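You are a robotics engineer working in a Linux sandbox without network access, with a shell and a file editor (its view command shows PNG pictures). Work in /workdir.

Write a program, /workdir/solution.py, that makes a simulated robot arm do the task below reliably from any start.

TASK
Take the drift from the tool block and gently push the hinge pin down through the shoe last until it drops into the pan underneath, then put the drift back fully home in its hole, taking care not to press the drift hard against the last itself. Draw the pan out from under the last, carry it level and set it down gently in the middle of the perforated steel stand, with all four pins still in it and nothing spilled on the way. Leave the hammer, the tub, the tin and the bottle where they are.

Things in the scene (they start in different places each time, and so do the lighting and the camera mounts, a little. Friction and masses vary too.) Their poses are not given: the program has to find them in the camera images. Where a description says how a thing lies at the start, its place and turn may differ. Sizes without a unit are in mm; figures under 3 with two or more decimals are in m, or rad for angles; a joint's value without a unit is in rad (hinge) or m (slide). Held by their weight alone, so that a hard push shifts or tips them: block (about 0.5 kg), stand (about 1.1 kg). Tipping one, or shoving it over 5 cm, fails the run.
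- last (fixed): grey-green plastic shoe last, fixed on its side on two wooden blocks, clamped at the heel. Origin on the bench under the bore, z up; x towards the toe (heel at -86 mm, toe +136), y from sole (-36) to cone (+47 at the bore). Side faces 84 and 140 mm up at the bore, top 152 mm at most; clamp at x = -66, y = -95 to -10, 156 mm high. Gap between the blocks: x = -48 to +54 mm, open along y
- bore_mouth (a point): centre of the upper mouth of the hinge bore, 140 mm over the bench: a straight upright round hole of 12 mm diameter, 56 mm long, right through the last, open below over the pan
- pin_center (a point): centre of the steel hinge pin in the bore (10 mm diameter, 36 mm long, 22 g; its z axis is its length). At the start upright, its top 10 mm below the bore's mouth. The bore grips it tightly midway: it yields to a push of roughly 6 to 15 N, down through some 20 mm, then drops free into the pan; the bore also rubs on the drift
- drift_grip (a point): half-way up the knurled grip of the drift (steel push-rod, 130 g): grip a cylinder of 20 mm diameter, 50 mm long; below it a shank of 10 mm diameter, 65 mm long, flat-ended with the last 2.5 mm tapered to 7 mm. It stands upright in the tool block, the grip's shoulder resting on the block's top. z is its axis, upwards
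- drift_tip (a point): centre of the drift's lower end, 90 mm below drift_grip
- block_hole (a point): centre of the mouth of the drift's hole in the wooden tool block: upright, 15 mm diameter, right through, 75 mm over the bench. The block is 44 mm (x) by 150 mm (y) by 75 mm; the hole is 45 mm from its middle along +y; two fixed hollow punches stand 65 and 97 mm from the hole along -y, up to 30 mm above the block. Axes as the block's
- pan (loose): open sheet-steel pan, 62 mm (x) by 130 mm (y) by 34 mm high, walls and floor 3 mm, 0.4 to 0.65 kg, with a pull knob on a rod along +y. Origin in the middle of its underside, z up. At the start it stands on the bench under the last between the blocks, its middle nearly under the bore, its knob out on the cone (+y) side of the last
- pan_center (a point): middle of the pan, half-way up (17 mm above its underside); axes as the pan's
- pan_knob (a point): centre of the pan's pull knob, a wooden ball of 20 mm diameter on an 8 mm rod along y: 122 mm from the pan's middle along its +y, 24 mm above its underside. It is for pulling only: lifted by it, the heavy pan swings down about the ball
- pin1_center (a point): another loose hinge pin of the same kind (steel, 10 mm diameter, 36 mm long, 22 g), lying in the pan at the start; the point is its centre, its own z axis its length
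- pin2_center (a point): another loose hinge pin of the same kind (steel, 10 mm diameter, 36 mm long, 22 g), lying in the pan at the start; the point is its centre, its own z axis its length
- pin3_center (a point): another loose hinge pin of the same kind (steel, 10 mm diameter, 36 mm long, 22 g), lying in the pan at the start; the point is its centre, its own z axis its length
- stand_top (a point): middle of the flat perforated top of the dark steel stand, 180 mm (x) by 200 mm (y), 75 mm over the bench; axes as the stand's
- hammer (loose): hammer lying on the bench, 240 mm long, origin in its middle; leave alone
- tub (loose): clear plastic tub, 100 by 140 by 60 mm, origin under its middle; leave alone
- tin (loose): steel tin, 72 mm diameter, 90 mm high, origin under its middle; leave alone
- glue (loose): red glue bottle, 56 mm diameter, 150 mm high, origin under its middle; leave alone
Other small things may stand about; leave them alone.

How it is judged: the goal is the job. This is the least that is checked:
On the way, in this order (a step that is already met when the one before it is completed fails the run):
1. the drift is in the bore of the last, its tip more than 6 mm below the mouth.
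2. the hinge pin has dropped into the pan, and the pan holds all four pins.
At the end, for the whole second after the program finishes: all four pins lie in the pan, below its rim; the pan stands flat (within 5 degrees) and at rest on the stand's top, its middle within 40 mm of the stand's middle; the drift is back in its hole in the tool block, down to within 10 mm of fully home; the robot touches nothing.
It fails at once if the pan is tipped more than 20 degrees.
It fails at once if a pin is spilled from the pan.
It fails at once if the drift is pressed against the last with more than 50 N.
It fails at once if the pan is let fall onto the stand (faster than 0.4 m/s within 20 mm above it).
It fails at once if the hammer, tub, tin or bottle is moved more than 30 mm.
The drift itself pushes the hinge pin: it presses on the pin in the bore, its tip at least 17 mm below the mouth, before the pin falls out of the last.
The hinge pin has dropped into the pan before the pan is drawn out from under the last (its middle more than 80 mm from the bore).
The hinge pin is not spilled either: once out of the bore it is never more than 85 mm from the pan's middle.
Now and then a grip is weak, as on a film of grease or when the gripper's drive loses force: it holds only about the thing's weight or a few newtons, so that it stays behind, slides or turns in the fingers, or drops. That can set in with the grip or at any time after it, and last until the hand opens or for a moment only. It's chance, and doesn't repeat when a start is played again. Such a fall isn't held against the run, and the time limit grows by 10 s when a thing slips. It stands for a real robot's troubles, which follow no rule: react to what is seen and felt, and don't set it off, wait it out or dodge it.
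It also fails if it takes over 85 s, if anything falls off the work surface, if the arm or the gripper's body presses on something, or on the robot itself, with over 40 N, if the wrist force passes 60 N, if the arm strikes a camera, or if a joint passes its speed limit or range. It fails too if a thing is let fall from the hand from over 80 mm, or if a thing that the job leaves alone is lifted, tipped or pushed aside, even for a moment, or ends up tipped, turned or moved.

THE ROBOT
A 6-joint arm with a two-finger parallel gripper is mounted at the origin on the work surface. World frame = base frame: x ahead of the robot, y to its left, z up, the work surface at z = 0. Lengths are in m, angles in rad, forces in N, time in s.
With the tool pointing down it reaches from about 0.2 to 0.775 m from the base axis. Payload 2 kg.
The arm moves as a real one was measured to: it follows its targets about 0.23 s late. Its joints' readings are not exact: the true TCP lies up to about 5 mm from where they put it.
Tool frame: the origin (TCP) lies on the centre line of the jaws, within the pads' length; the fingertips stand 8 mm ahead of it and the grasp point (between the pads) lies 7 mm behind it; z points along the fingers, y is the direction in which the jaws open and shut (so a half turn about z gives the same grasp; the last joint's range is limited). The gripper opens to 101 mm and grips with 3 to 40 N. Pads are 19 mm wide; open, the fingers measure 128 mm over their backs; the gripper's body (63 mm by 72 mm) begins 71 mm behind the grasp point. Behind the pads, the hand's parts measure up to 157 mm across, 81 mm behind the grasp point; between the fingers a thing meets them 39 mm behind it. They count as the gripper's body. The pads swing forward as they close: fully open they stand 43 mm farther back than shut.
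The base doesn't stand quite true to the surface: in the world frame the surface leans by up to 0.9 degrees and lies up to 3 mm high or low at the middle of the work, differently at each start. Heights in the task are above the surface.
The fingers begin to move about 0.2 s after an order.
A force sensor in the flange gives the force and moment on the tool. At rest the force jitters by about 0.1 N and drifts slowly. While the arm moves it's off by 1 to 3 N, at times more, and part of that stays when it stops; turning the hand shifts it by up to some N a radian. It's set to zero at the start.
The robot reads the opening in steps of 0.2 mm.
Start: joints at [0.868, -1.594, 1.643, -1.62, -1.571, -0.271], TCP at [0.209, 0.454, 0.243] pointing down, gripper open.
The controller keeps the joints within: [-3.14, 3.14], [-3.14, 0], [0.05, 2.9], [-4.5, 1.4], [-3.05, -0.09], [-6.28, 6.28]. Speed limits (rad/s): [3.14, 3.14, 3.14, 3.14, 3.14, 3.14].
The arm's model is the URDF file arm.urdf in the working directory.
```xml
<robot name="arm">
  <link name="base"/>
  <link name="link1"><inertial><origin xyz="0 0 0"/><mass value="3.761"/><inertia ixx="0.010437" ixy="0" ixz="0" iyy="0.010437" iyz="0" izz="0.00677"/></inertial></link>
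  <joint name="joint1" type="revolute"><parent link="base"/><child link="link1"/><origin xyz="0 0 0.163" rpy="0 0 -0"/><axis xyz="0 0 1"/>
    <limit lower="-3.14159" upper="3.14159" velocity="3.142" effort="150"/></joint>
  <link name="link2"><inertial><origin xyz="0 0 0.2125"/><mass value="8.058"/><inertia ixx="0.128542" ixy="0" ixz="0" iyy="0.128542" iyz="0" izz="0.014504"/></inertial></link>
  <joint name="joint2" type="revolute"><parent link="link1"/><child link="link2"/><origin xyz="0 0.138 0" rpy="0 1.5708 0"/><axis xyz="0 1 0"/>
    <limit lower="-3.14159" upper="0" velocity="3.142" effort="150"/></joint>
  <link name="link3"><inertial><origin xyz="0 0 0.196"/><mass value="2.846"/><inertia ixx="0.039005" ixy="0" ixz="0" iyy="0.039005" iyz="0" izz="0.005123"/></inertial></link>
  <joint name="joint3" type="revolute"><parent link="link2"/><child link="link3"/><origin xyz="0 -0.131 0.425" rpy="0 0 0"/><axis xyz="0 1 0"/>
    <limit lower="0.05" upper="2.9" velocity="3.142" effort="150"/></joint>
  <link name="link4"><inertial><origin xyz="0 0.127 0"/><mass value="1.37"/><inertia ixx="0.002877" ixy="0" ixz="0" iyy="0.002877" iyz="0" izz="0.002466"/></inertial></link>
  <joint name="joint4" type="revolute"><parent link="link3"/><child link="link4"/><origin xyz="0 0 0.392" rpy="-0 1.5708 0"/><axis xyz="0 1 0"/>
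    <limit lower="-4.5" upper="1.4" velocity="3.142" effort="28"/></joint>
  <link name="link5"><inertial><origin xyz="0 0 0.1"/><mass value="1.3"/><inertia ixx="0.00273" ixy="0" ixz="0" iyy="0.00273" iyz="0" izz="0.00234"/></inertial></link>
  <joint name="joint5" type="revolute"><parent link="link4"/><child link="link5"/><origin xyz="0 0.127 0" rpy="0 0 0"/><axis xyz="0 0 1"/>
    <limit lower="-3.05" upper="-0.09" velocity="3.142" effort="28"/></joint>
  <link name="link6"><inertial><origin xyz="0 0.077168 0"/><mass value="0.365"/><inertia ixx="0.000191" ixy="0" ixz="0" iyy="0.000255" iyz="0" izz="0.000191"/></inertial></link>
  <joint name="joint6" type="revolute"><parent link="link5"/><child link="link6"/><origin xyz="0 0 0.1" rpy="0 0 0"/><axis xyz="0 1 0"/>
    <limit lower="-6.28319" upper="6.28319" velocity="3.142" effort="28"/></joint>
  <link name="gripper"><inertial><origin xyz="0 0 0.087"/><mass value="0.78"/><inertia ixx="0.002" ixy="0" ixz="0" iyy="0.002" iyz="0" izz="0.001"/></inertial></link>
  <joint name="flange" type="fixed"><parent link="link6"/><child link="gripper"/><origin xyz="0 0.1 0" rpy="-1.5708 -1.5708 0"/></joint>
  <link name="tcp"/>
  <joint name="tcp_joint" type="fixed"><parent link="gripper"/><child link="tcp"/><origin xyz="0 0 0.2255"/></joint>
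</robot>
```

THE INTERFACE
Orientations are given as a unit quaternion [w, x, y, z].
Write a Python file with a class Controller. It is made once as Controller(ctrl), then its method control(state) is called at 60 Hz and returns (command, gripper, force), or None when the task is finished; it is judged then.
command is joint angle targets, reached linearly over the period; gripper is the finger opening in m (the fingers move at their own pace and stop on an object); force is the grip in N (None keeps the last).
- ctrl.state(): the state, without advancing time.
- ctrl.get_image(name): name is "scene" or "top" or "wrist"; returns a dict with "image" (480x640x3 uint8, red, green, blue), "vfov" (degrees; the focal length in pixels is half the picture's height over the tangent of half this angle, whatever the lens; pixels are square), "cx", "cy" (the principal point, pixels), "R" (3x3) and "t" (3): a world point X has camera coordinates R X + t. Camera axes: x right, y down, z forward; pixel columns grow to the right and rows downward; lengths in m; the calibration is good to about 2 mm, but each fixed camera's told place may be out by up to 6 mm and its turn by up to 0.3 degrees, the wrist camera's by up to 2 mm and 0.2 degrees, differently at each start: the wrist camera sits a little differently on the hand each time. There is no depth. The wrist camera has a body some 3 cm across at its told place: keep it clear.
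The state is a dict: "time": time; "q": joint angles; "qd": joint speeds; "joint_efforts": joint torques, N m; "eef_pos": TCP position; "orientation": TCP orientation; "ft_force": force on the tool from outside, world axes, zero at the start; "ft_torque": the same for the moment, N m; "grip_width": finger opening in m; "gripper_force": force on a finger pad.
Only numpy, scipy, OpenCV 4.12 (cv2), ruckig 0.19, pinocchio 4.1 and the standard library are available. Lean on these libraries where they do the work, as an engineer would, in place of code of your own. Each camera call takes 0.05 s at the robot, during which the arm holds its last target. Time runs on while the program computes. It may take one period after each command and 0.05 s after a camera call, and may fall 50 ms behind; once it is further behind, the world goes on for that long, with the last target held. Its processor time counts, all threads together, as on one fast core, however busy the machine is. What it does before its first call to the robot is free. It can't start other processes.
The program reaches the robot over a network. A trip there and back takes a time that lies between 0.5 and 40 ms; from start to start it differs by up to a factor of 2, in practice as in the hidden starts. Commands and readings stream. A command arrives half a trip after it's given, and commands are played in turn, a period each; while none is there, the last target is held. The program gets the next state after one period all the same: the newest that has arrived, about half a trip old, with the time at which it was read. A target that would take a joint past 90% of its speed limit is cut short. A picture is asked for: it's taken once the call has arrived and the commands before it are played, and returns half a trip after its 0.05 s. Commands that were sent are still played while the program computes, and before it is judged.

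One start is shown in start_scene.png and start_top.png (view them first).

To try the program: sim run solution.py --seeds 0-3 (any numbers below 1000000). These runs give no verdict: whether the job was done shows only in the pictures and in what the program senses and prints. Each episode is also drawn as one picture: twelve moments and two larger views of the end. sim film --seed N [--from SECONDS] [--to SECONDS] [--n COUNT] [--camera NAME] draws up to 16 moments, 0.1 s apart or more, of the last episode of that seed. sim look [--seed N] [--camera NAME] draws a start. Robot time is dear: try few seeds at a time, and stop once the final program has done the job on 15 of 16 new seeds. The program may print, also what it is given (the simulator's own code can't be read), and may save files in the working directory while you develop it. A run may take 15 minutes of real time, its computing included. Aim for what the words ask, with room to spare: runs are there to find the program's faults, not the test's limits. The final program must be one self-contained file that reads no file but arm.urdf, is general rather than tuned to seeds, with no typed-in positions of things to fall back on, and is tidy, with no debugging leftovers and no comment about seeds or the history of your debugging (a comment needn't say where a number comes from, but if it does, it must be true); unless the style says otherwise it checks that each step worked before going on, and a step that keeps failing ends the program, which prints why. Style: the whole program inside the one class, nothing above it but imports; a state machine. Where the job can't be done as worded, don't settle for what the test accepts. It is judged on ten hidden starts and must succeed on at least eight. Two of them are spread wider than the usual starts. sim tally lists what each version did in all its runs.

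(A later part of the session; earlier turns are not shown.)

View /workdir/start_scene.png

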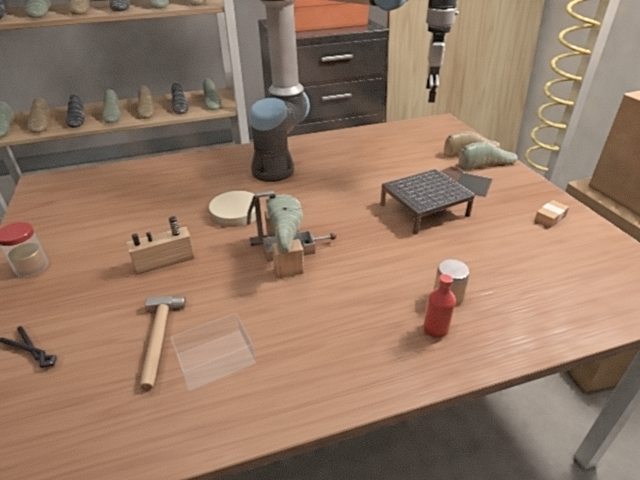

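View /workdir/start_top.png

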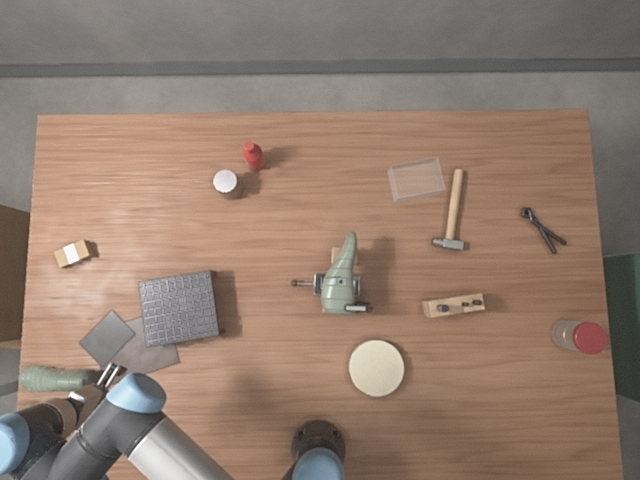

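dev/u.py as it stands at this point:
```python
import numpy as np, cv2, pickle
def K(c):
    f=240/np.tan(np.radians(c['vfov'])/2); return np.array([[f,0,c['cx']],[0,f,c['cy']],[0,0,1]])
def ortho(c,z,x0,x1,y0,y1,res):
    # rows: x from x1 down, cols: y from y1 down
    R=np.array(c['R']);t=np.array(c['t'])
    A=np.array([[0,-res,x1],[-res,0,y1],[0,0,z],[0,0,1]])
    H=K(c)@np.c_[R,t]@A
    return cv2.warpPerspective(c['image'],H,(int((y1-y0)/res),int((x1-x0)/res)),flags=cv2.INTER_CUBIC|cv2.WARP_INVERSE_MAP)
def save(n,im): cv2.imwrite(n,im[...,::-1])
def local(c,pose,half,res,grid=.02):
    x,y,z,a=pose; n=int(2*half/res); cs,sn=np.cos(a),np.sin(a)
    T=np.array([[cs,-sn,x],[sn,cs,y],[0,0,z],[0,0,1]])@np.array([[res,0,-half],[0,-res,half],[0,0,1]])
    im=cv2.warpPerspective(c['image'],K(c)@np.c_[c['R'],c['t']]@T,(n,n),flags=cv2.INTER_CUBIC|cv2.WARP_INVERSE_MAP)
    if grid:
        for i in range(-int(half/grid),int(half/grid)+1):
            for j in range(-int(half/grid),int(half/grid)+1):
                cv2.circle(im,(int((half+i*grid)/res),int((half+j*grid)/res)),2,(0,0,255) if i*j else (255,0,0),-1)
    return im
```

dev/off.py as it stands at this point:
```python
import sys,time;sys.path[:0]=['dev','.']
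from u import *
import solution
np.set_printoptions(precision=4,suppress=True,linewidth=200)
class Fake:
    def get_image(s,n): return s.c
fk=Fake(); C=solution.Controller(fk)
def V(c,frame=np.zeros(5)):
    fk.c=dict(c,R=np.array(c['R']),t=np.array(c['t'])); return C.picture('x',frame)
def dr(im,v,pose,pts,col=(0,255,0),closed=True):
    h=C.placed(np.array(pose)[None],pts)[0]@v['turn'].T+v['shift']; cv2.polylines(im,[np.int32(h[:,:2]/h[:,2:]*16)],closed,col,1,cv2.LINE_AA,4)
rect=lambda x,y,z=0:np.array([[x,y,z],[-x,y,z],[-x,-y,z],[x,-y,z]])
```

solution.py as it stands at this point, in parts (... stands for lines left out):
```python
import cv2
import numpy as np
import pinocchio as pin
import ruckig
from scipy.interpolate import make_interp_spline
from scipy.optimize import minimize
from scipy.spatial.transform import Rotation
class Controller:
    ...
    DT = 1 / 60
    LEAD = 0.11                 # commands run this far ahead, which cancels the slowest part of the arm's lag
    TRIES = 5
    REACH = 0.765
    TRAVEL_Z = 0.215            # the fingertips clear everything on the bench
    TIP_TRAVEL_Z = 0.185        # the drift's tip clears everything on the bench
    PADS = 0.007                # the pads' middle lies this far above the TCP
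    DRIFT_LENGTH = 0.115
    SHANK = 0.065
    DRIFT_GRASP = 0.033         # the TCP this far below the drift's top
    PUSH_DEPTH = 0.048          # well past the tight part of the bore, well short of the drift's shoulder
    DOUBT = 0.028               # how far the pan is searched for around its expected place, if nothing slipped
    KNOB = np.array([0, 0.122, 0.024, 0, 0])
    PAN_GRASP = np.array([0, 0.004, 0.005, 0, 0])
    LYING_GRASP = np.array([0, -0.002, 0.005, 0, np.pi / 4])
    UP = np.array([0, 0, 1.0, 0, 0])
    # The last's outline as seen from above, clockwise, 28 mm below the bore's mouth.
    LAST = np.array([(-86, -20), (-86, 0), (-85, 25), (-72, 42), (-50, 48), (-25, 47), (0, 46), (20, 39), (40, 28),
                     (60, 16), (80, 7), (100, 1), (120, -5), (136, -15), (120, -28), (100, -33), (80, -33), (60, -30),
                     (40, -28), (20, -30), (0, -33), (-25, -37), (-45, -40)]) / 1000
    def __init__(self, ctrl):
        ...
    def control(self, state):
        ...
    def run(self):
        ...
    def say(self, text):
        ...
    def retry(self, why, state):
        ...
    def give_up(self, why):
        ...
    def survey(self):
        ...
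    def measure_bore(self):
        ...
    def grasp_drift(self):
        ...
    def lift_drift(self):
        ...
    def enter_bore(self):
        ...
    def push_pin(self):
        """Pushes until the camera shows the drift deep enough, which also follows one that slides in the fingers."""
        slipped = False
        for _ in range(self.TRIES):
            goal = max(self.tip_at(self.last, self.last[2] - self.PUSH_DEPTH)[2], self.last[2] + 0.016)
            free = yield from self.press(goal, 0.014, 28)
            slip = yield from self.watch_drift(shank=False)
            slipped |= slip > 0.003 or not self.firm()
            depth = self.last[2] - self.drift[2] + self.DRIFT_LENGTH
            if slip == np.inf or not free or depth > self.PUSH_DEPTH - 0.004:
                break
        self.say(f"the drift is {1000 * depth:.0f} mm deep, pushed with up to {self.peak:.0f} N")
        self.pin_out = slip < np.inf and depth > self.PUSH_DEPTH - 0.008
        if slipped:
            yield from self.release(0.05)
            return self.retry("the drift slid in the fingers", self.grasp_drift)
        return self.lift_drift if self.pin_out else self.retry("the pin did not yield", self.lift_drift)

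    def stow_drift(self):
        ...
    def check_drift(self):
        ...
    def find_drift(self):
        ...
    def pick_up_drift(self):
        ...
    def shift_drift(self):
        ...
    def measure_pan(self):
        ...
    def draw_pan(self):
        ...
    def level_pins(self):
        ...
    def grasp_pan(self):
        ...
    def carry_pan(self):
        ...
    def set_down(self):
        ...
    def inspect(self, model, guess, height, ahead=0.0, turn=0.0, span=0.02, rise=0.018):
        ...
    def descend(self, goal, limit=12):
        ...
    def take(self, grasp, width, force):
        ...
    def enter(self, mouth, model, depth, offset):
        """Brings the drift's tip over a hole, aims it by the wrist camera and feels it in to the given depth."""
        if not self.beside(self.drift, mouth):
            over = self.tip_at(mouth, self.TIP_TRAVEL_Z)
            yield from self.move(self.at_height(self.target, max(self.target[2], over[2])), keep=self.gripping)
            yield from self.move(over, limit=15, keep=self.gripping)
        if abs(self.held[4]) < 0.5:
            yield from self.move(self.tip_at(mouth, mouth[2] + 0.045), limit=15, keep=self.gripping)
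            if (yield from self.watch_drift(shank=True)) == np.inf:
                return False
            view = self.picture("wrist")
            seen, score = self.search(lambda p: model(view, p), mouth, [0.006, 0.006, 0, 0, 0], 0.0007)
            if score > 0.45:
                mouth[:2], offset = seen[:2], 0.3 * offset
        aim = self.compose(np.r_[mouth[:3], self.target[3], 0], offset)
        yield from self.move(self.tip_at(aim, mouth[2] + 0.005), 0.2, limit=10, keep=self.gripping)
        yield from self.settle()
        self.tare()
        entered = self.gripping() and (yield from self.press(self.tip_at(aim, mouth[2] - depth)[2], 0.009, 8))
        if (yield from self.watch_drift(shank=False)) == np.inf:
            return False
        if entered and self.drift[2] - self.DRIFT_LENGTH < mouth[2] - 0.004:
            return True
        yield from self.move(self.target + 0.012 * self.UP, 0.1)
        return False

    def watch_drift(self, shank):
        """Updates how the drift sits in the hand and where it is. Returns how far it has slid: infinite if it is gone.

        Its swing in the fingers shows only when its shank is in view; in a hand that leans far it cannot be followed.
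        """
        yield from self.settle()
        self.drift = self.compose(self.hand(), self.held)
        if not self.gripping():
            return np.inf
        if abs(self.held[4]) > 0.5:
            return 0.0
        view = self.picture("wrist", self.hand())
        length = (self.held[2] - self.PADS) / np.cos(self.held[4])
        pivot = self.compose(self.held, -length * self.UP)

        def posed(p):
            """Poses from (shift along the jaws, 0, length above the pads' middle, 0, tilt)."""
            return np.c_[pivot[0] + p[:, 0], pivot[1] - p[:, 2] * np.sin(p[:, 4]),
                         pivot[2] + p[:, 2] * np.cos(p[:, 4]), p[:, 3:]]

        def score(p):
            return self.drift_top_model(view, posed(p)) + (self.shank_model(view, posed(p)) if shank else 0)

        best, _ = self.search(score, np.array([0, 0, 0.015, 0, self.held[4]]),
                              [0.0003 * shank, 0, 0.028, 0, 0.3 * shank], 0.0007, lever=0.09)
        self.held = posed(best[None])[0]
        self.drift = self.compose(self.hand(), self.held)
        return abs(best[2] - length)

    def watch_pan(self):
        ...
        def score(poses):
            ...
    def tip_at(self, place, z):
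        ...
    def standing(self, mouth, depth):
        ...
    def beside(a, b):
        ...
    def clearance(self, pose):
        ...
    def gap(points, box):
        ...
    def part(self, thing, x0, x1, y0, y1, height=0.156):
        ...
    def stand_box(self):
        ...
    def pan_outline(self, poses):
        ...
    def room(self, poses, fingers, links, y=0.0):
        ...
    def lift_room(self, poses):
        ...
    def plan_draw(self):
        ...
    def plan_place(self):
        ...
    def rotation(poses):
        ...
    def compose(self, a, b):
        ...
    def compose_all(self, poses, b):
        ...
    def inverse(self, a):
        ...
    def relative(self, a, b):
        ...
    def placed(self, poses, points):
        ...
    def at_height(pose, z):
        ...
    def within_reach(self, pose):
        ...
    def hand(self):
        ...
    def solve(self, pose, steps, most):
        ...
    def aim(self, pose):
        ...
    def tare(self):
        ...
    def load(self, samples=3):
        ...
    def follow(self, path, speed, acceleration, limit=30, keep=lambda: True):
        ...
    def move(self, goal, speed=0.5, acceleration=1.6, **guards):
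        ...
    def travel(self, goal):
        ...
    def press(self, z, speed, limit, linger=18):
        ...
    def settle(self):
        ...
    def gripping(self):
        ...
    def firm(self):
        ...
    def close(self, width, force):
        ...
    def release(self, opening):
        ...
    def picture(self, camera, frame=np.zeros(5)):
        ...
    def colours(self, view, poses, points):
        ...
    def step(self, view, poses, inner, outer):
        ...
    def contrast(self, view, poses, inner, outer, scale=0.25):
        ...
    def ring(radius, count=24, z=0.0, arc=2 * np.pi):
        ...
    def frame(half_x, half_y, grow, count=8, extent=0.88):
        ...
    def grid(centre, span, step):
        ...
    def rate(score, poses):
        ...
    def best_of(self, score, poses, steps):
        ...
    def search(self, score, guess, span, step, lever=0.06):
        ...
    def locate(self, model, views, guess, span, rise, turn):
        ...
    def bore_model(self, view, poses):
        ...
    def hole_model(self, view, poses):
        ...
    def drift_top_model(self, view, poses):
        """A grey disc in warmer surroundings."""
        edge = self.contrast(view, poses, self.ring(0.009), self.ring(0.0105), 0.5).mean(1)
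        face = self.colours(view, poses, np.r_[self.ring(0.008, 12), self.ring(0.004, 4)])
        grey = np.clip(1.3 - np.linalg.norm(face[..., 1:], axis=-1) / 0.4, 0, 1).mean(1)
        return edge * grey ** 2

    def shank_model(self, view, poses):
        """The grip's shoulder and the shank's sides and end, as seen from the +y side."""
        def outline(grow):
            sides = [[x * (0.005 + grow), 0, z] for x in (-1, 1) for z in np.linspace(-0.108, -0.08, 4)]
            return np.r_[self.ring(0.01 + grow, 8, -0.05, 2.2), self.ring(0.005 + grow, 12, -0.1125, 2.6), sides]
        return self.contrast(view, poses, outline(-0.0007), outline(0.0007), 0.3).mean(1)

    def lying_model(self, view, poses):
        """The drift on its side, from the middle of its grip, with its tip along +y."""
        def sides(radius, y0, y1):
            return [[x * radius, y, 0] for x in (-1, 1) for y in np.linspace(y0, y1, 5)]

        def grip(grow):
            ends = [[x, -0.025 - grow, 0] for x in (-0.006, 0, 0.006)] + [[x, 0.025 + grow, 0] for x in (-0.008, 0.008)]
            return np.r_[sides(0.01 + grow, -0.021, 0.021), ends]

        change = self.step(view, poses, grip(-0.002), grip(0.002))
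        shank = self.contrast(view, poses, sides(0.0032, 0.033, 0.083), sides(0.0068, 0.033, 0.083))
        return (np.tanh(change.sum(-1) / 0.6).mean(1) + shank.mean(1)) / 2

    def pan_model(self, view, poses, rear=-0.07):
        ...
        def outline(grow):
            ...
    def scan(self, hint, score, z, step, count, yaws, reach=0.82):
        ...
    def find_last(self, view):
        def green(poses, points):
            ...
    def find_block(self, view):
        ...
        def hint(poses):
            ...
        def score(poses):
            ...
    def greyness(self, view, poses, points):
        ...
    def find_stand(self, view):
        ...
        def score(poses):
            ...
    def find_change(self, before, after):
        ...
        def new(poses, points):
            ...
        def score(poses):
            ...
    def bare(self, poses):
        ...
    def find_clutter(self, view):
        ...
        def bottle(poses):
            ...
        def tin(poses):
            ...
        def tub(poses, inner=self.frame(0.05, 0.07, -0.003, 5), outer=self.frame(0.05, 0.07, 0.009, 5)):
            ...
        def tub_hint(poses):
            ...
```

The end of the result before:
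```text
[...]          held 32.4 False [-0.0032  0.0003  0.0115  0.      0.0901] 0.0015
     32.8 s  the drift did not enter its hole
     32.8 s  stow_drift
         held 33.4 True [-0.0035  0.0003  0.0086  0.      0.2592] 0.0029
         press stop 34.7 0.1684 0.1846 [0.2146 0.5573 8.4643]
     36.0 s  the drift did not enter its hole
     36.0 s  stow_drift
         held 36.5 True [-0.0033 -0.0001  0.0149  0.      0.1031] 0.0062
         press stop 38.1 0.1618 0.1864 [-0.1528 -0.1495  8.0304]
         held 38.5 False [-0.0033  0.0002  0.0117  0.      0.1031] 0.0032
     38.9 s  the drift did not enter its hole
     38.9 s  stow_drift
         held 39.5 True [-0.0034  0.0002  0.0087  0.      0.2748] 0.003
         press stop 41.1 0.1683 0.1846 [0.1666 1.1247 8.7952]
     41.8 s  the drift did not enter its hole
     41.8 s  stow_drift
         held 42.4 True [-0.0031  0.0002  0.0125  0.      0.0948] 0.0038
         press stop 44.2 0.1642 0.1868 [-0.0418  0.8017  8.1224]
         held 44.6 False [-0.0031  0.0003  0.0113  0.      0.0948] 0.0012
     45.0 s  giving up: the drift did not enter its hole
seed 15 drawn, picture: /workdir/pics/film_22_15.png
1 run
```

```bash
cd /workdir; sed -n 5,32p o1.txt; python3 - <<'E'
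import sys;sys.path.insert(0,'dev')
from u import *
pics,log=pickle.load(open('data/r017.pkl','rb'))
S=[c for c in pics if 10.5<c['state']['time']<31]
ims=[];last=0
for c in S:
    if c['state']['time']-last<.3: continue
    last=c['state']['time'];im=cv2.resize(c['image'][100:380,270:450],None,fx=2,fy=2,interpolation=2);cv2.putText(im,'%.1f'%last,(5,20),0,.7,(255,255,0),2);ims.append(im)
save('m.png',np.vstack([np.hstack(ims[:5]),np.hstack(ims[5:10])]))
L=np.array(log);np.set_printoptions(precision=4,suppress=True,linewidth=200)
print(L[(L[:,0]>11)&(L[:,0]<13)][::4][:,[0,3,6,7,8,9,13,14]]); i=np.argmax(L[:,9]);print(L[i-8:i+8:2][:,[0,3,6,7,8,9,13,14]])
E
```

View /workdir/m.png

```text
      0.0 s  survey
    MODE ('carry_pan', 1.5, 'weak')
      0.0 s  measure_bore
         locate bore_model [ 0.5254 -0.069   0.1421 -0.2441  0.    ] d [-0.0015  0.0075  0.0021  0.    ] 0.9
      3.7 s  grasp_drift
         locate drift_top_model [ 0.3842 -0.2685  0.1267 -0.2441  0.    ] d [ 0.0022 -0.0074 -0.0004  0.    ] 0.76
      8.4 s  lift_drift
         held 9.3 False [-0.0008  0.0004  0.0161  0.      0.    ] 0.0169
     10.7 s  the drift did not come up firmly
     10.7 s  grasp_drift
         locate drift_top_model [ 0.3833 -0.2685  0.1264 -0.2441  0.    ] d [-0.0001 -0.0005 -0.0009  0.    ] 0.79
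     15.3 s  lift_drift
         held 16.1 False [-0.0008  0.0005  0.033   0.      0.    ] 0.0
         held 16.9 False [-0.0008  0.0005  0.0331  0.      0.    ] 0.0
     16.9 s  enter_bore
         held 18.9 True [-0.0001  0.0008  0.034   0.     -0.013 ] 0.0009
     21.3 s  push_pin
     24.6 s  the drift is 47 mm deep, pushed with up to 9 N
     24.6 s  lift_drift
         held 25.4 False [-0.0001  0.0008  0.034   0.     -0.013 ] 0.0
     26.2 s  stow_drift
         held 28.4 True [-0.0002  0.0005  0.0338  0.     -0.0029] 0.0001
         press stop 32.8 0.0899 0.0935 [-0.8477  0.7421  5.0729]
     33.3 s  check_drift
         locate drift_top_model [ 0.3845 -0.2695  0.1262 -0.2441  0.    ] d [-0.0002 -0.0002 -0.0002  0.    ] 0.79
     35.3 s  measure_pan
         locate pan_model [ 0.5223 -0.0628  0.0021 -0.2728  0.    ] d [-0.003   0.0062  0.     -0.0287] 0.51
     38.2 s  draw_pan
[[11.0333  0.2624  0.2632 -2.3923  0.4094 -0.9043  0.0189 28.0924]
 [11.1     0.2541  0.2631 -2.2876  0.3038 -0.4329  0.0189 28.0925]
 [11.1667  0.2379  0.2626 -2.562   0.3891  0.5865  0.0189 28.0907]
 [11.2333  0.2239  0.2595 -1.6764  0.4892  1.9816  0.0189 28.0894]
 [11.3     0.2162  0.2524 -1.7236 -0.0597  1.8561  0.0228  0.    ]
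 [11.3667  0.2182  0.2426 -1.7798 -0.7892  0.1539  0.0231  0.    ]
 [11.4333  0.2223  0.2332 -1.107  -0.196  -0.3842  0.0231  0.    ]
 [11.5     0.223   0.2271 -1.3291  0.3612 -0.102   0.0231  0.    ]
 [11.5667  0.223   0.2245 -1.7879  0.659   0.6297  0.0231  0.    ]
 [11.6333  0.223   0.2237 -2.1308  0.5301  1.1686  0.0231  0.    ]
 [11.7     0.2227  0.2233 -2.036   0.2082  1.3191  0.0231  0.    ]
 [11.7667  0.2221  0.2231  0.0167  0.814   2.74    0.0191  3.6018]
 [11.8333  0.2215  0.2232 -1.7391  0.1492  3.7034  0.0158 27.6301]
 [11.9     0.2209  0.2229 -2.2285 -0.1286  5.882   0.0158 27.8459]
 [11.9667  0.2203  0.2227 -2.2542  0.1491  8.3447  0.0158 28.24  ]
 [12.0333  0.2197  0.2223 -2.7832  0.3071  7.7911  0.0158 28.204 ]
 [12.1     0.2191  0.2217 -2.0827  0.4447  6.0884  0.0158 27.9807]
 [12.1667  0.2185  0.221  -2.69    0.2975  5.094   0.0158 27.8817]
 [12.2333  0.2179  0.2204 -1.9754  1.0979  5.4793  0.0158 27.8207]
 [12.3     0.2173  0.2198 -2.4532  1.1238  5.8675  0.0158 27.8838]
 [12.3667  0.2167  0.2193 -2.4554  2.0945  6.7946  0.0158 28.    ]
 [12.4333  0.2161  0.2187 -2.5412  2.8747  8.0658  0.0158 28.1837]
 [12.5     0.2155  0.2182 -2.5931  3.0279  8.0233  0.0158 28.2575]
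 [12.5667  0.2178  0.2176 -2.5719  3.0334  9.75    0.0158 28.4541]
 [12.7     0.2186  0.2171 -2.3373  3.1995  5.0958  0.0158 27.9032]
 [12.7667  0.2262  0.2172 -2.0434  2.8002  2.0788  0.0158 27.7494]
 [12.8333  0.233   0.2177 -1.7862  2.4599 -6.8634  0.0156 28.6363]
 [12.9     0.233   0.2199 -1.5535  1.1514 -7.124   0.0156 28.8129]
 [12.9667  0.2298  0.2242 -1.6105 -0.4628 -1.4851  0.0156 29.7053]]
[[18.025   0.2399  0.2605 -1.7561  0.7129 -0.1036  0.0156 29.7865]
 [18.0583  0.2418  0.2559 -2.2433  0.6679 -0.3555  0.0156 29.7905]
 [18.0917  0.2526  0.2526 -2.2402 -0.1182 44.7382  0.0156 35.1029]
 [18.125   0.2526  0.252  -2.581  -1.6939 55.6059  0.0156 37.4404]
 [18.1583  0.2526  0.2516 -2.5002 -1.7271 61.5051  0.0156 38.5138]
 [18.1917  0.2526  0.2518 -2.5685 -1.4193 54.5448  0.0156 37.8517]
 [18.225   0.2526  0.2521 -2.3157 -1.4659 45.9827  0.0156 36.7473]
 [18.2583  0.2526  0.2523 -2.2788 -0.8814 37.9936  0.0156 35.7629]]
```

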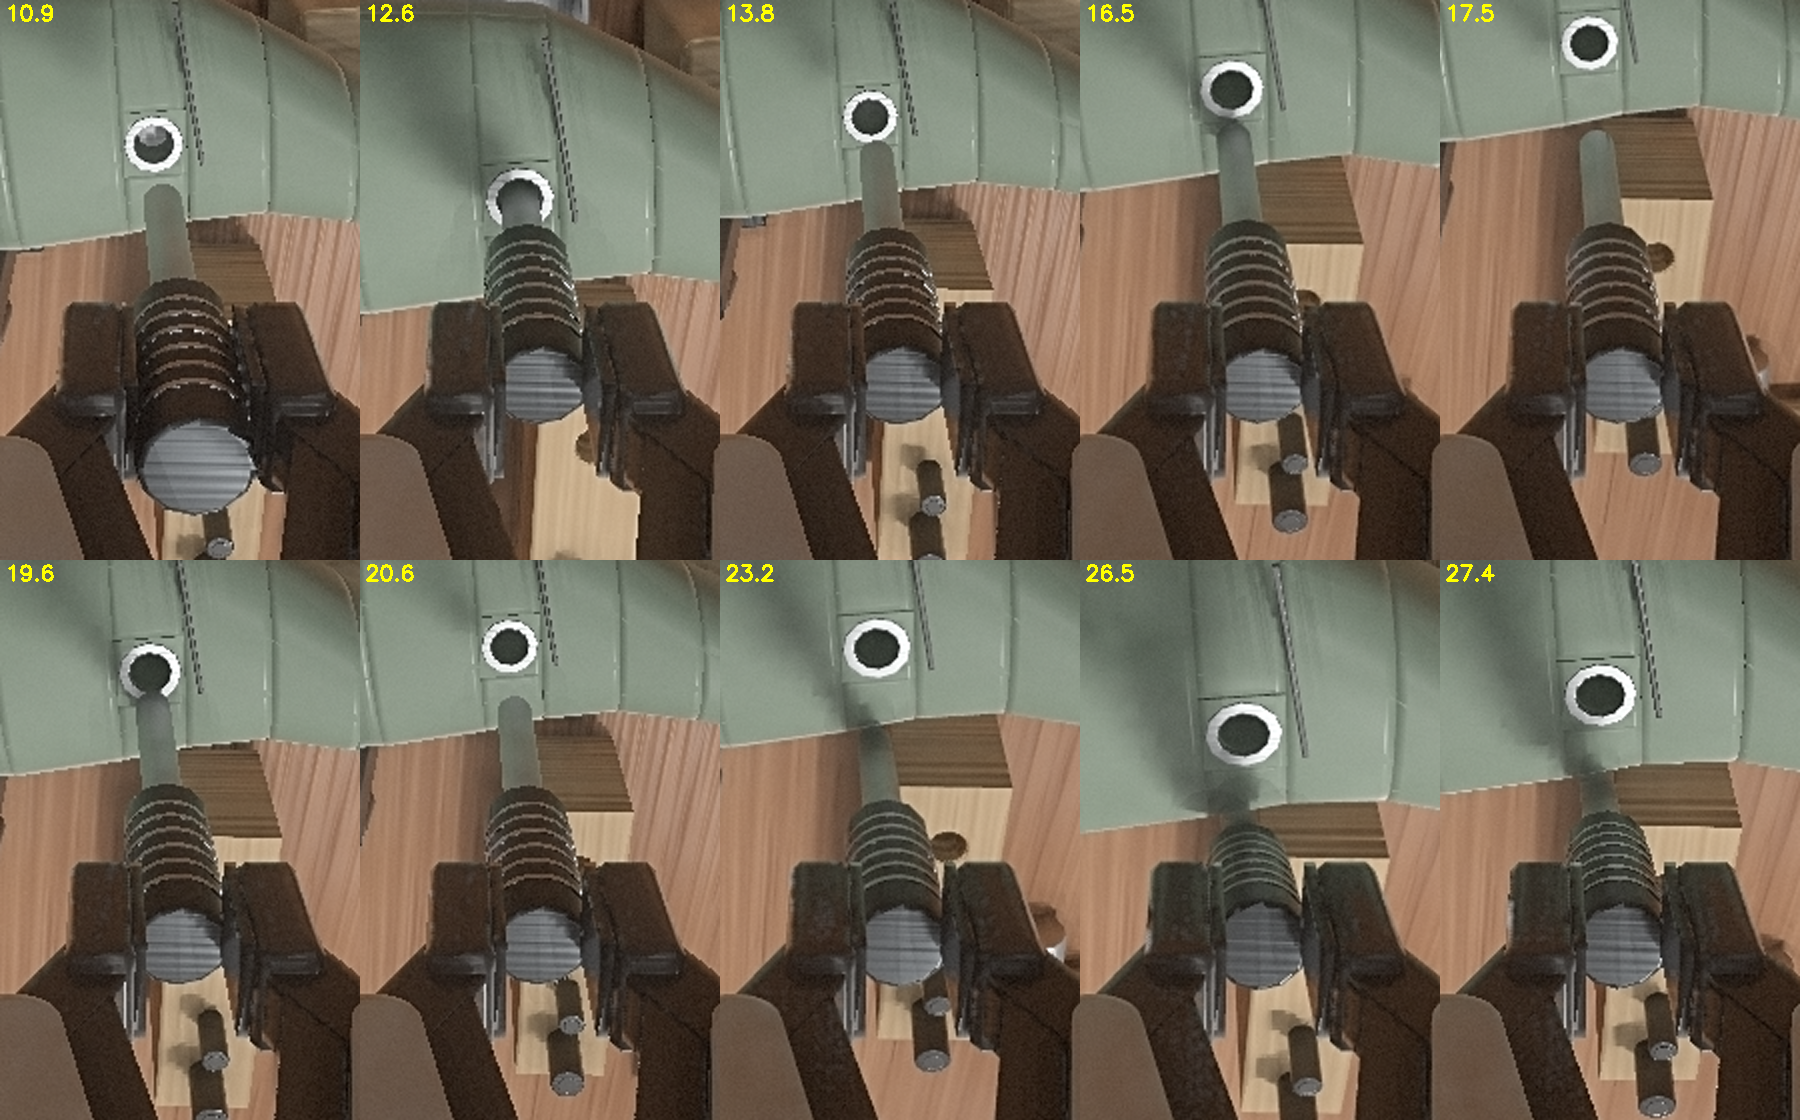

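```bash
cd /workdir; python3 - <<'E'
s=open('solution.py').read()
def rep(a,b):
    global s
    assert s.count(a)==1,(s.count(a),a)
    s=s.replace(a,b)
def between(a,b,new):
    global s
    i=s.index(a);j=s.index(b,i); s=s[:i]+new+s[j:]
between('''        def score(p):
            return self.drift_top_model''','''        self.held = posed(best''','''        def fit(models, guess, span, step):
            return self.search(lambda p: sum(model(view, posed(p)) for model in models), guess, span, step, 0.09)[0]

        # The shank mirrors its surroundings and shows faintly, so it only corrects what the grip's ends have shown.
        ends = [self.drift_top_model, self.shoulder_model]
        best = fit(ends[:1 + shank], np.array([0, 0, 0.015, 0, self.held[4]]), [0, 0, 0.03, 0, 0.3 * shank], 0.0008)
        if shank:
            best = fit(ends + [self.shank_model], best, [0.0008, 0, 0.0008, 0, 0.022], 0.0004)
''')
between('    def shank_model','    def lying_model','''    def shoulder_model(self, view, poses):
        """The lower end of the drift's dark grip, seen from +y; unlike the bright rings on it, it stays brighter beyond."""
        inner, outer, beyond = (self.ring(radius, 12, -0.05, 2.4) for radius in (0.0094, 0.0105, 0.012))
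        steps = [self.step(view, poses, inner, points)[..., 0] for points in (outer, beyond)]
        return np.tanh(np.min(steps, axis=0) / 0.4).mean(1)

    def shank_model(self, view, poses):
        """The sides and the end of the drift's shank, seen from +y."""
        def outline(grow):
            sides = [[x * (0.005 + grow), 0, z] for x in (-1, 1) for z in np.linspace(-0.108, -0.08, 5)]
            return np.r_[self.ring(0.005 + grow, 12, -0.1125, 2.6), sides]

        return self.contrast(view, poses, outline(-0.0007), outline(0.0007), 0.25).mean(1)

''')
rep("mouth[2] + 0.005), 0.2, limit=10","mouth[2] + 0.005), 0.08, limit=10")
rep('''        entered = self.gripping() and (yield from self.press(self.tip_at(aim, mouth[2] - depth)[2], 0.009, 8))
''','''        yield from self.press(self.tip_at(aim, mouth[2] - depth)[2], 0.009, 8)
''')
rep("        if entered and self.drift[2]","        if self.drift[2]")
rep('''        yield from self.move(self.tip_at(aim, mouth[2] + 0.005), 0.08, limit=10, keep=self.gripping)
''','''        yield from self.move(self.tip_at(aim, mouth[2] + 0.005), 0.08, limit=10, keep=self.gripping)
        if not self.gripping():
            return False
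''')
rep('''        if abs(self.held[4]) < 0.5:
            yield from self.move(self.tip_at(mouth, mouth[2] + 0.045), limit=15, keep=self.gripping)
''','''            yield from self.move(self.tip_at(mouth, mouth[2] + 0.045), limit=15, keep=self.gripping)
        if abs(self.held[4]) < 0.5:
            yield from self.move(self.tip_at(mouth, mouth[2] + 0.045), limit=15, keep=self.gripping)
''')
s=s.replace("0.02, 32)","0.02, self.DRIFT_GRIP)")
rep("    PUSH_DEPTH =","    DRIFT_GRIP = 20             # enough to push the pin; the drift slides in the fingers if it meets much more\n    PUSH_DEPTH =")
rep('''        if slipped:
            yield from self.release(0.05)''','''        if self.pin_out and self.peak < 2.5 and "the drift met no pin" not in self.failures:
            self.pin_out = False
            return self.retry("the drift met no pin", self.lift_drift)
        if slipped:
            yield from self.release(0.05)''')
open('solution.py','w').write(s)
E
cat > dev/t4.py <<'E'
from off import *
import itertools
ims=[]
for r in range(1,18):
    try: pics,log=pickle.load(open(f'data/r{r:03d}.pkl','rb'))
    except Exception: continue
    o=[]
    for a,b in zip(pics,pics[1:]):
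        if a['tag'] in('enter_bore','stow_drift') and b['tag']==a['tag'] and abs(a['state']['time']-b['state']['time'])<.01:
            C.now=a['state'];fk.c=a;C.target=np.zeros(5);C.target=C.hand();C.width=.02
            v=C.picture('w',C.hand()); C.held,_=C.search(lambda p:C.drift_top_model(v,p),.033*C.UP,[.004,.002,0,0,0],.0005)
            if r==17: C.held=np.array([-.002,.0006,.033,0,0])
            try:
                g=C.watch_drift(True)
                while 1: next(g)
            except StopIteration as e: pass
            o.append(C.held[[2,4]].round(4))
            im=a['image'].copy();big=cv2.resize(im,None,fx=3,fy=3,interpolation=2)
            v2=dict(turn=np.array([[3,0,1],[0,3,1],[0,0,1]])@v['turn'],shift=np.array([[3,0,1],[0,3,1],[0,0,1]])@v['shift'])
            dr(big,v2,C.held,C.ring(.005,12,-.1125,3),(255,0,0),False);dr(big,v2,C.held,C.ring(.01,12,-.05,3),(255,0,0),False)
            ims.append(big[440:800,980:1170])
    print(r,*o)
ims=ims[-40:];ims+=[ims[0]*0]*(-len(ims)%10)
save('m.png',np.vstack([np.hstack(ims[i:i+10]) for i in range(0,len(ims),10)]))
E
python3 dev/t4.py
```

View /workdir/m.png

```text
1 [0.0334 0.0059] [ 0.0341 -0.0105]
2 [ 0.0342 -0.0374] [ 0.0345 -0.0222]
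3 [ 0.0342 -0.0336] [ 0.034  -0.0223]
4 [ 0.0337 -0.0292] [ 0.0335 -0.0145]
5 [ 0.0323 -0.0256] [ 0.0342 -0.0319] [ 0.0345 -0.021 ]
6 [ 0.0342 -0.0309] [0.0337 0.0035]
7 [ 0.0332 -0.0208] [0.0336 0.0001]
8 [ 0.0346 -0.0549] [0.0335 0.0087]
9 [ 0.034  -0.0181] [ 0.0338 -0.0207]
10 [ 0.0337 -0.0273]
11 [ 0.0337 -0.0217]
12 [ 0.034  -0.0314] [ 0.0339 -0.0072]
13 [ 0.0338 -0.0236] [ 0.0338 -0.0008]
14 [ 0.0346 -0.0421] [ 0.0339 -0.0392]
15 [ 0.0346 -0.0146] [ 0.0344 -0.0011]
16 [ 0.0336 -0.0233] [ 0.0339 -0.0075]
17 [0.0338 0.0038] [0.0101 0.001 ] [0.0095 0.025 ] [0.0105 0.0196] [ 0.0017 -0.0346] [ 0.0017 -0.0546] [ 0.0013 -0.0354] [ 0.0015 -0.0515] [ 0.0014 -0.0324]
```

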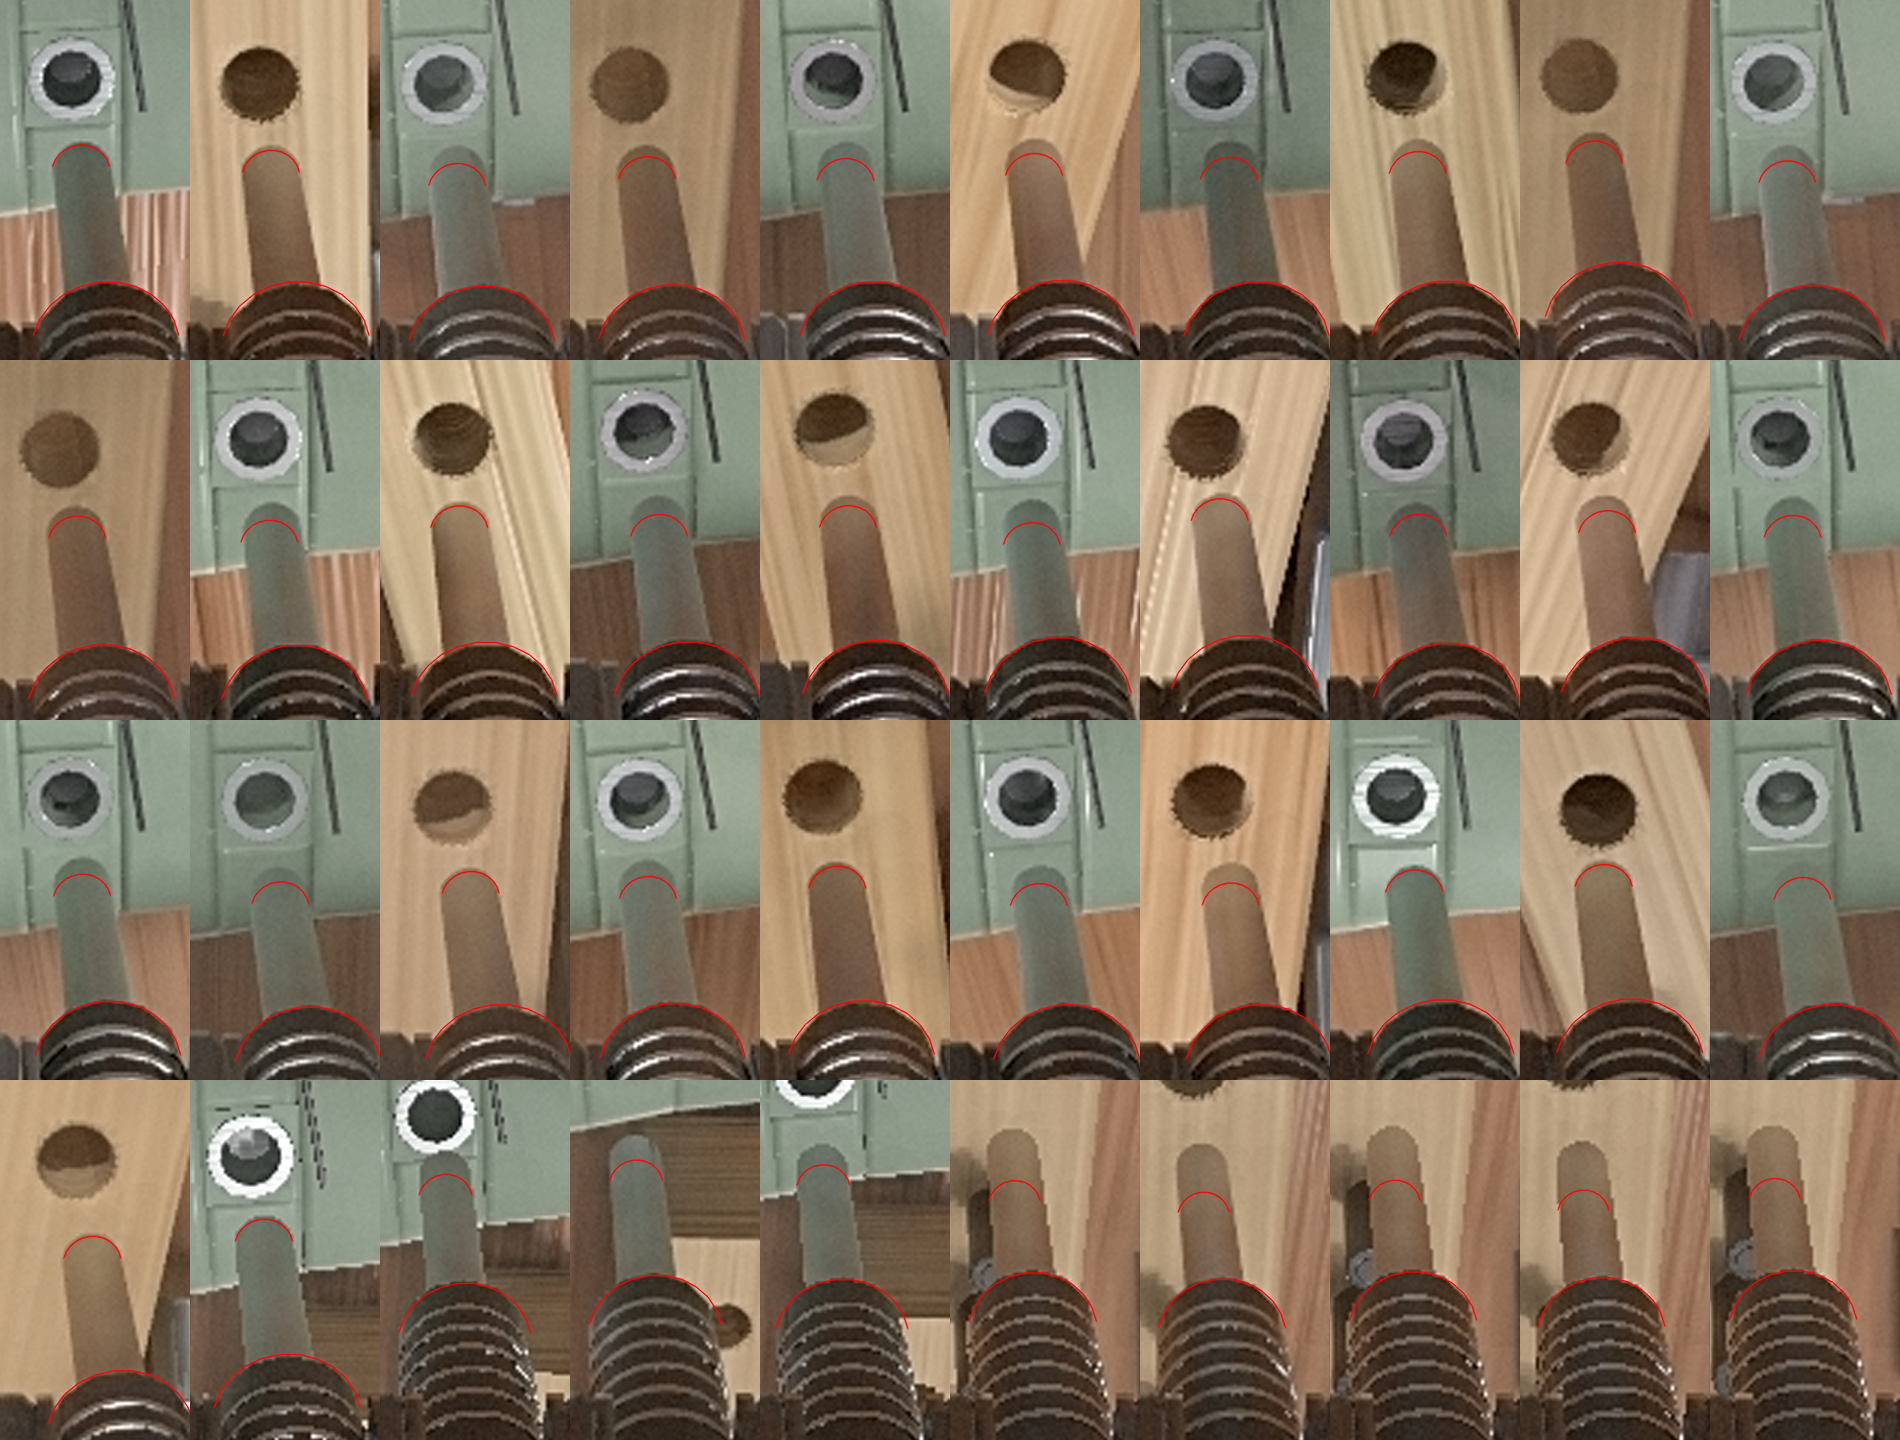

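```bash
cd /workdir; cat > dev/t5.py <<'E'
from off import *
F=[]
for r in range(1,18):
    try: pics,log=pickle.load(open(f'data/r{r:03d}.pkl','rb'))
    except Exception: continue
    for a,b in zip(pics,pics[1:]):
        if a['tag'] in('enter_bore','stow_drift') and b['tag']==a['tag'] and abs(a['state']['time']-b['state']['time'])<.01: F.append((r,a))
def view(a):
    C.now=a['state'];fk.c=a;C.target=np.zeros(5);C.target=C.hand(); return C.picture('w',C.hand())
def draw(a,v,p,sh=(.01,-.05)):
    big=cv2.resize(a['image'],None,fx=3,fy=3,interpolation=2);M=np.array([[3,0,1],[0,3,1],[0,0,1]])
    v2=dict(turn=M@v['turn'],shift=M@v['shift'])
    dr(big,v2,p,C.ring(.005,12,-.1125,3),(255,0,0),False);dr(big,v2,p,C.ring(sh[0],12,sh[1],3),(255,0,0),False);dr(big,v2,p,C.ring(.01),(255,0,0))
    return big[420:1120,980:1220]
if __name__=='__main__':
  ims=[];prof=[];rad=[];S=[]
  for r,a in F:
    v=view(a)
    if r<17 and not (r==5):
        p,_=C.search(lambda p:C.drift_top_model(v,p)+C.shank_model(v,p),np.array([0,0,.033,0,0]),[.002,.002,0,0,.03],.0004,.1)
        zs=np.arange(0,-.058,-.0005); prof.append([C.colours(v,p[None],C.ring(.01,9,z,1.2))[0,:,0].mean() for z in zs])
        rad.append([C.colours(v,p[None],C.ring(q,24))[0].mean(0) for q in np.arange(.008,.0115,.00025)])
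        S.append([[np.tanh(C.step(v,p[None],C.ring(q-.0004,12,z,2.6),C.ring(q+.0004,12,z,2.6))[0,:,0]/.6).mean() for q in np.arange(.0085,.0106,.00025)] for z in np.arange(-.047,-.0521,-.0005)])
        if r in(3,9): ims.append(draw(a,v,p))
    elif r==17:
        p,sc=C.search(lambda p:C.drift_top_model(v,p)+C.shank_model(v,p)+C.shoulder_model(v,p),np.array([-.002,0,.01,0,.1]),[0,.015,.025,0,.3],.0008,.1);print(p,sc)
        ims.append(draw(a,v,p))
  np.set_printoptions(precision=2)
  print(np.mean(prof,0));print(np.mean(rad,0).T);print(np.mean(S,0))
  ims=ims[1:3]+ims[-8:-2];save('m.png',np.hstack(ims))
E
python3 dev/t5.py
```

View /workdir/m.png

```text
[-0.002  -0.0031  0.0285  0.      0.0221] 2.1162328720092773
[-0.002  -0.0111 -0.0091  0.      0.09  ] 1.8625106811523438
[-0.002  -0.0121 -0.0105  0.      0.1251] 1.9433960914611816
[-0.002  -0.0127 -0.0116  0.      0.1103] 1.953234076499939
[-0.002  -0.0134 -0.0129  0.      0.1442] 2.075221061706543
[-0.002  -0.0133 -0.0128  0.      0.1126] 2.2318689823150635
[-0.002  -0.0136 -0.0132  0.      0.1488] 2.027554988861084
[-0.002  -0.0126 -0.0117  0.      0.1136] 2.259877920150757
[-0.002  -0.0122 -0.0109  0.      0.1442] 1.9577276706695557
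[3.87 3.82 3.82 3.83 3.83 3.83 3.83 3.84 3.84 3.85 3.85 3.86 3.85 3.84 3.85 3.94 4.14 4.43 4.64 4.67 4.57 4.37 4.13 3.91 3.8  3.78 3.81 3.91 4.11 4.39 4.58 4.62 4.51 4.32 4.07 3.88 3.79 3.78 3.81
 3.91 4.11 4.36 4.54 4.59 4.49 4.29 4.06 3.9  3.83 3.82 3.85 3.94 4.11 4.35 4.56 4.65 4.61 4.47 4.26 4.06 3.92 3.87 3.89 3.99 4.16 4.37 4.56 4.65 4.61 4.47 4.26 4.07 3.96 3.92 3.94 4.02 4.17 4.37
 4.55 4.65 4.62 4.5  4.32 4.15 4.03 3.98 3.97 3.98 3.99 3.99 3.99 3.99 4.02 4.08 4.18 4.33 4.48 4.59 4.66 4.68 4.68 4.68 4.68 4.68 4.68 4.68 4.68 4.68 4.68 4.69 4.69 4.69 4.69 4.7  4.7  4.7 ]
[[ 4.32  4.3   4.26  4.21  4.16  4.14  4.15  4.16  4.18  4.18  4.16  4.14  4.13  4.13]
 [-0.01  0.01  0.04  0.08  0.13  0.17  0.21  0.24  0.28  0.31  0.33  0.35  0.36  0.36]
 [-0.06 -0.04 -0.02  0.02  0.06  0.1   0.14  0.17  0.21  0.24  0.27  0.29  0.3   0.31]]
[[-0.06 -0.03  0.04  0.16  0.32  0.46  0.55  0.53  0.42]
 [-0.05 -0.01  0.1   0.27  0.45  0.56  0.58  0.49  0.32]
 [-0.04  0.05  0.22  0.41  0.56  0.61  0.55  0.39  0.19]
 [ 0.01  0.15  0.36  0.54  0.62  0.59  0.45  0.25  0.09]
 [ 0.1   0.3   0.5   0.62  0.62  0.5   0.31  0.13  0.02]
 [ 0.24  0.45  0.6   0.63  0.55  0.37  0.18  0.05 -0.01]
 [ 0.39  0.56  0.63  0.58  0.42  0.23  0.08  0.01 -0.01]
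 [ 0.51  0.6   0.58  0.46  0.29  0.13  0.03 -0.   -0.01]
 [ 0.57  0.58  0.49  0.34  0.18  0.07  0.01 -0.01 -0.01]
 [ 0.56  0.49  0.37  0.23  0.11  0.04  0.   -0.   -0.  ]
 [ 0.48  0.38  0.27  0.16  0.07  0.02  0.   -0.    0.  ]]
```

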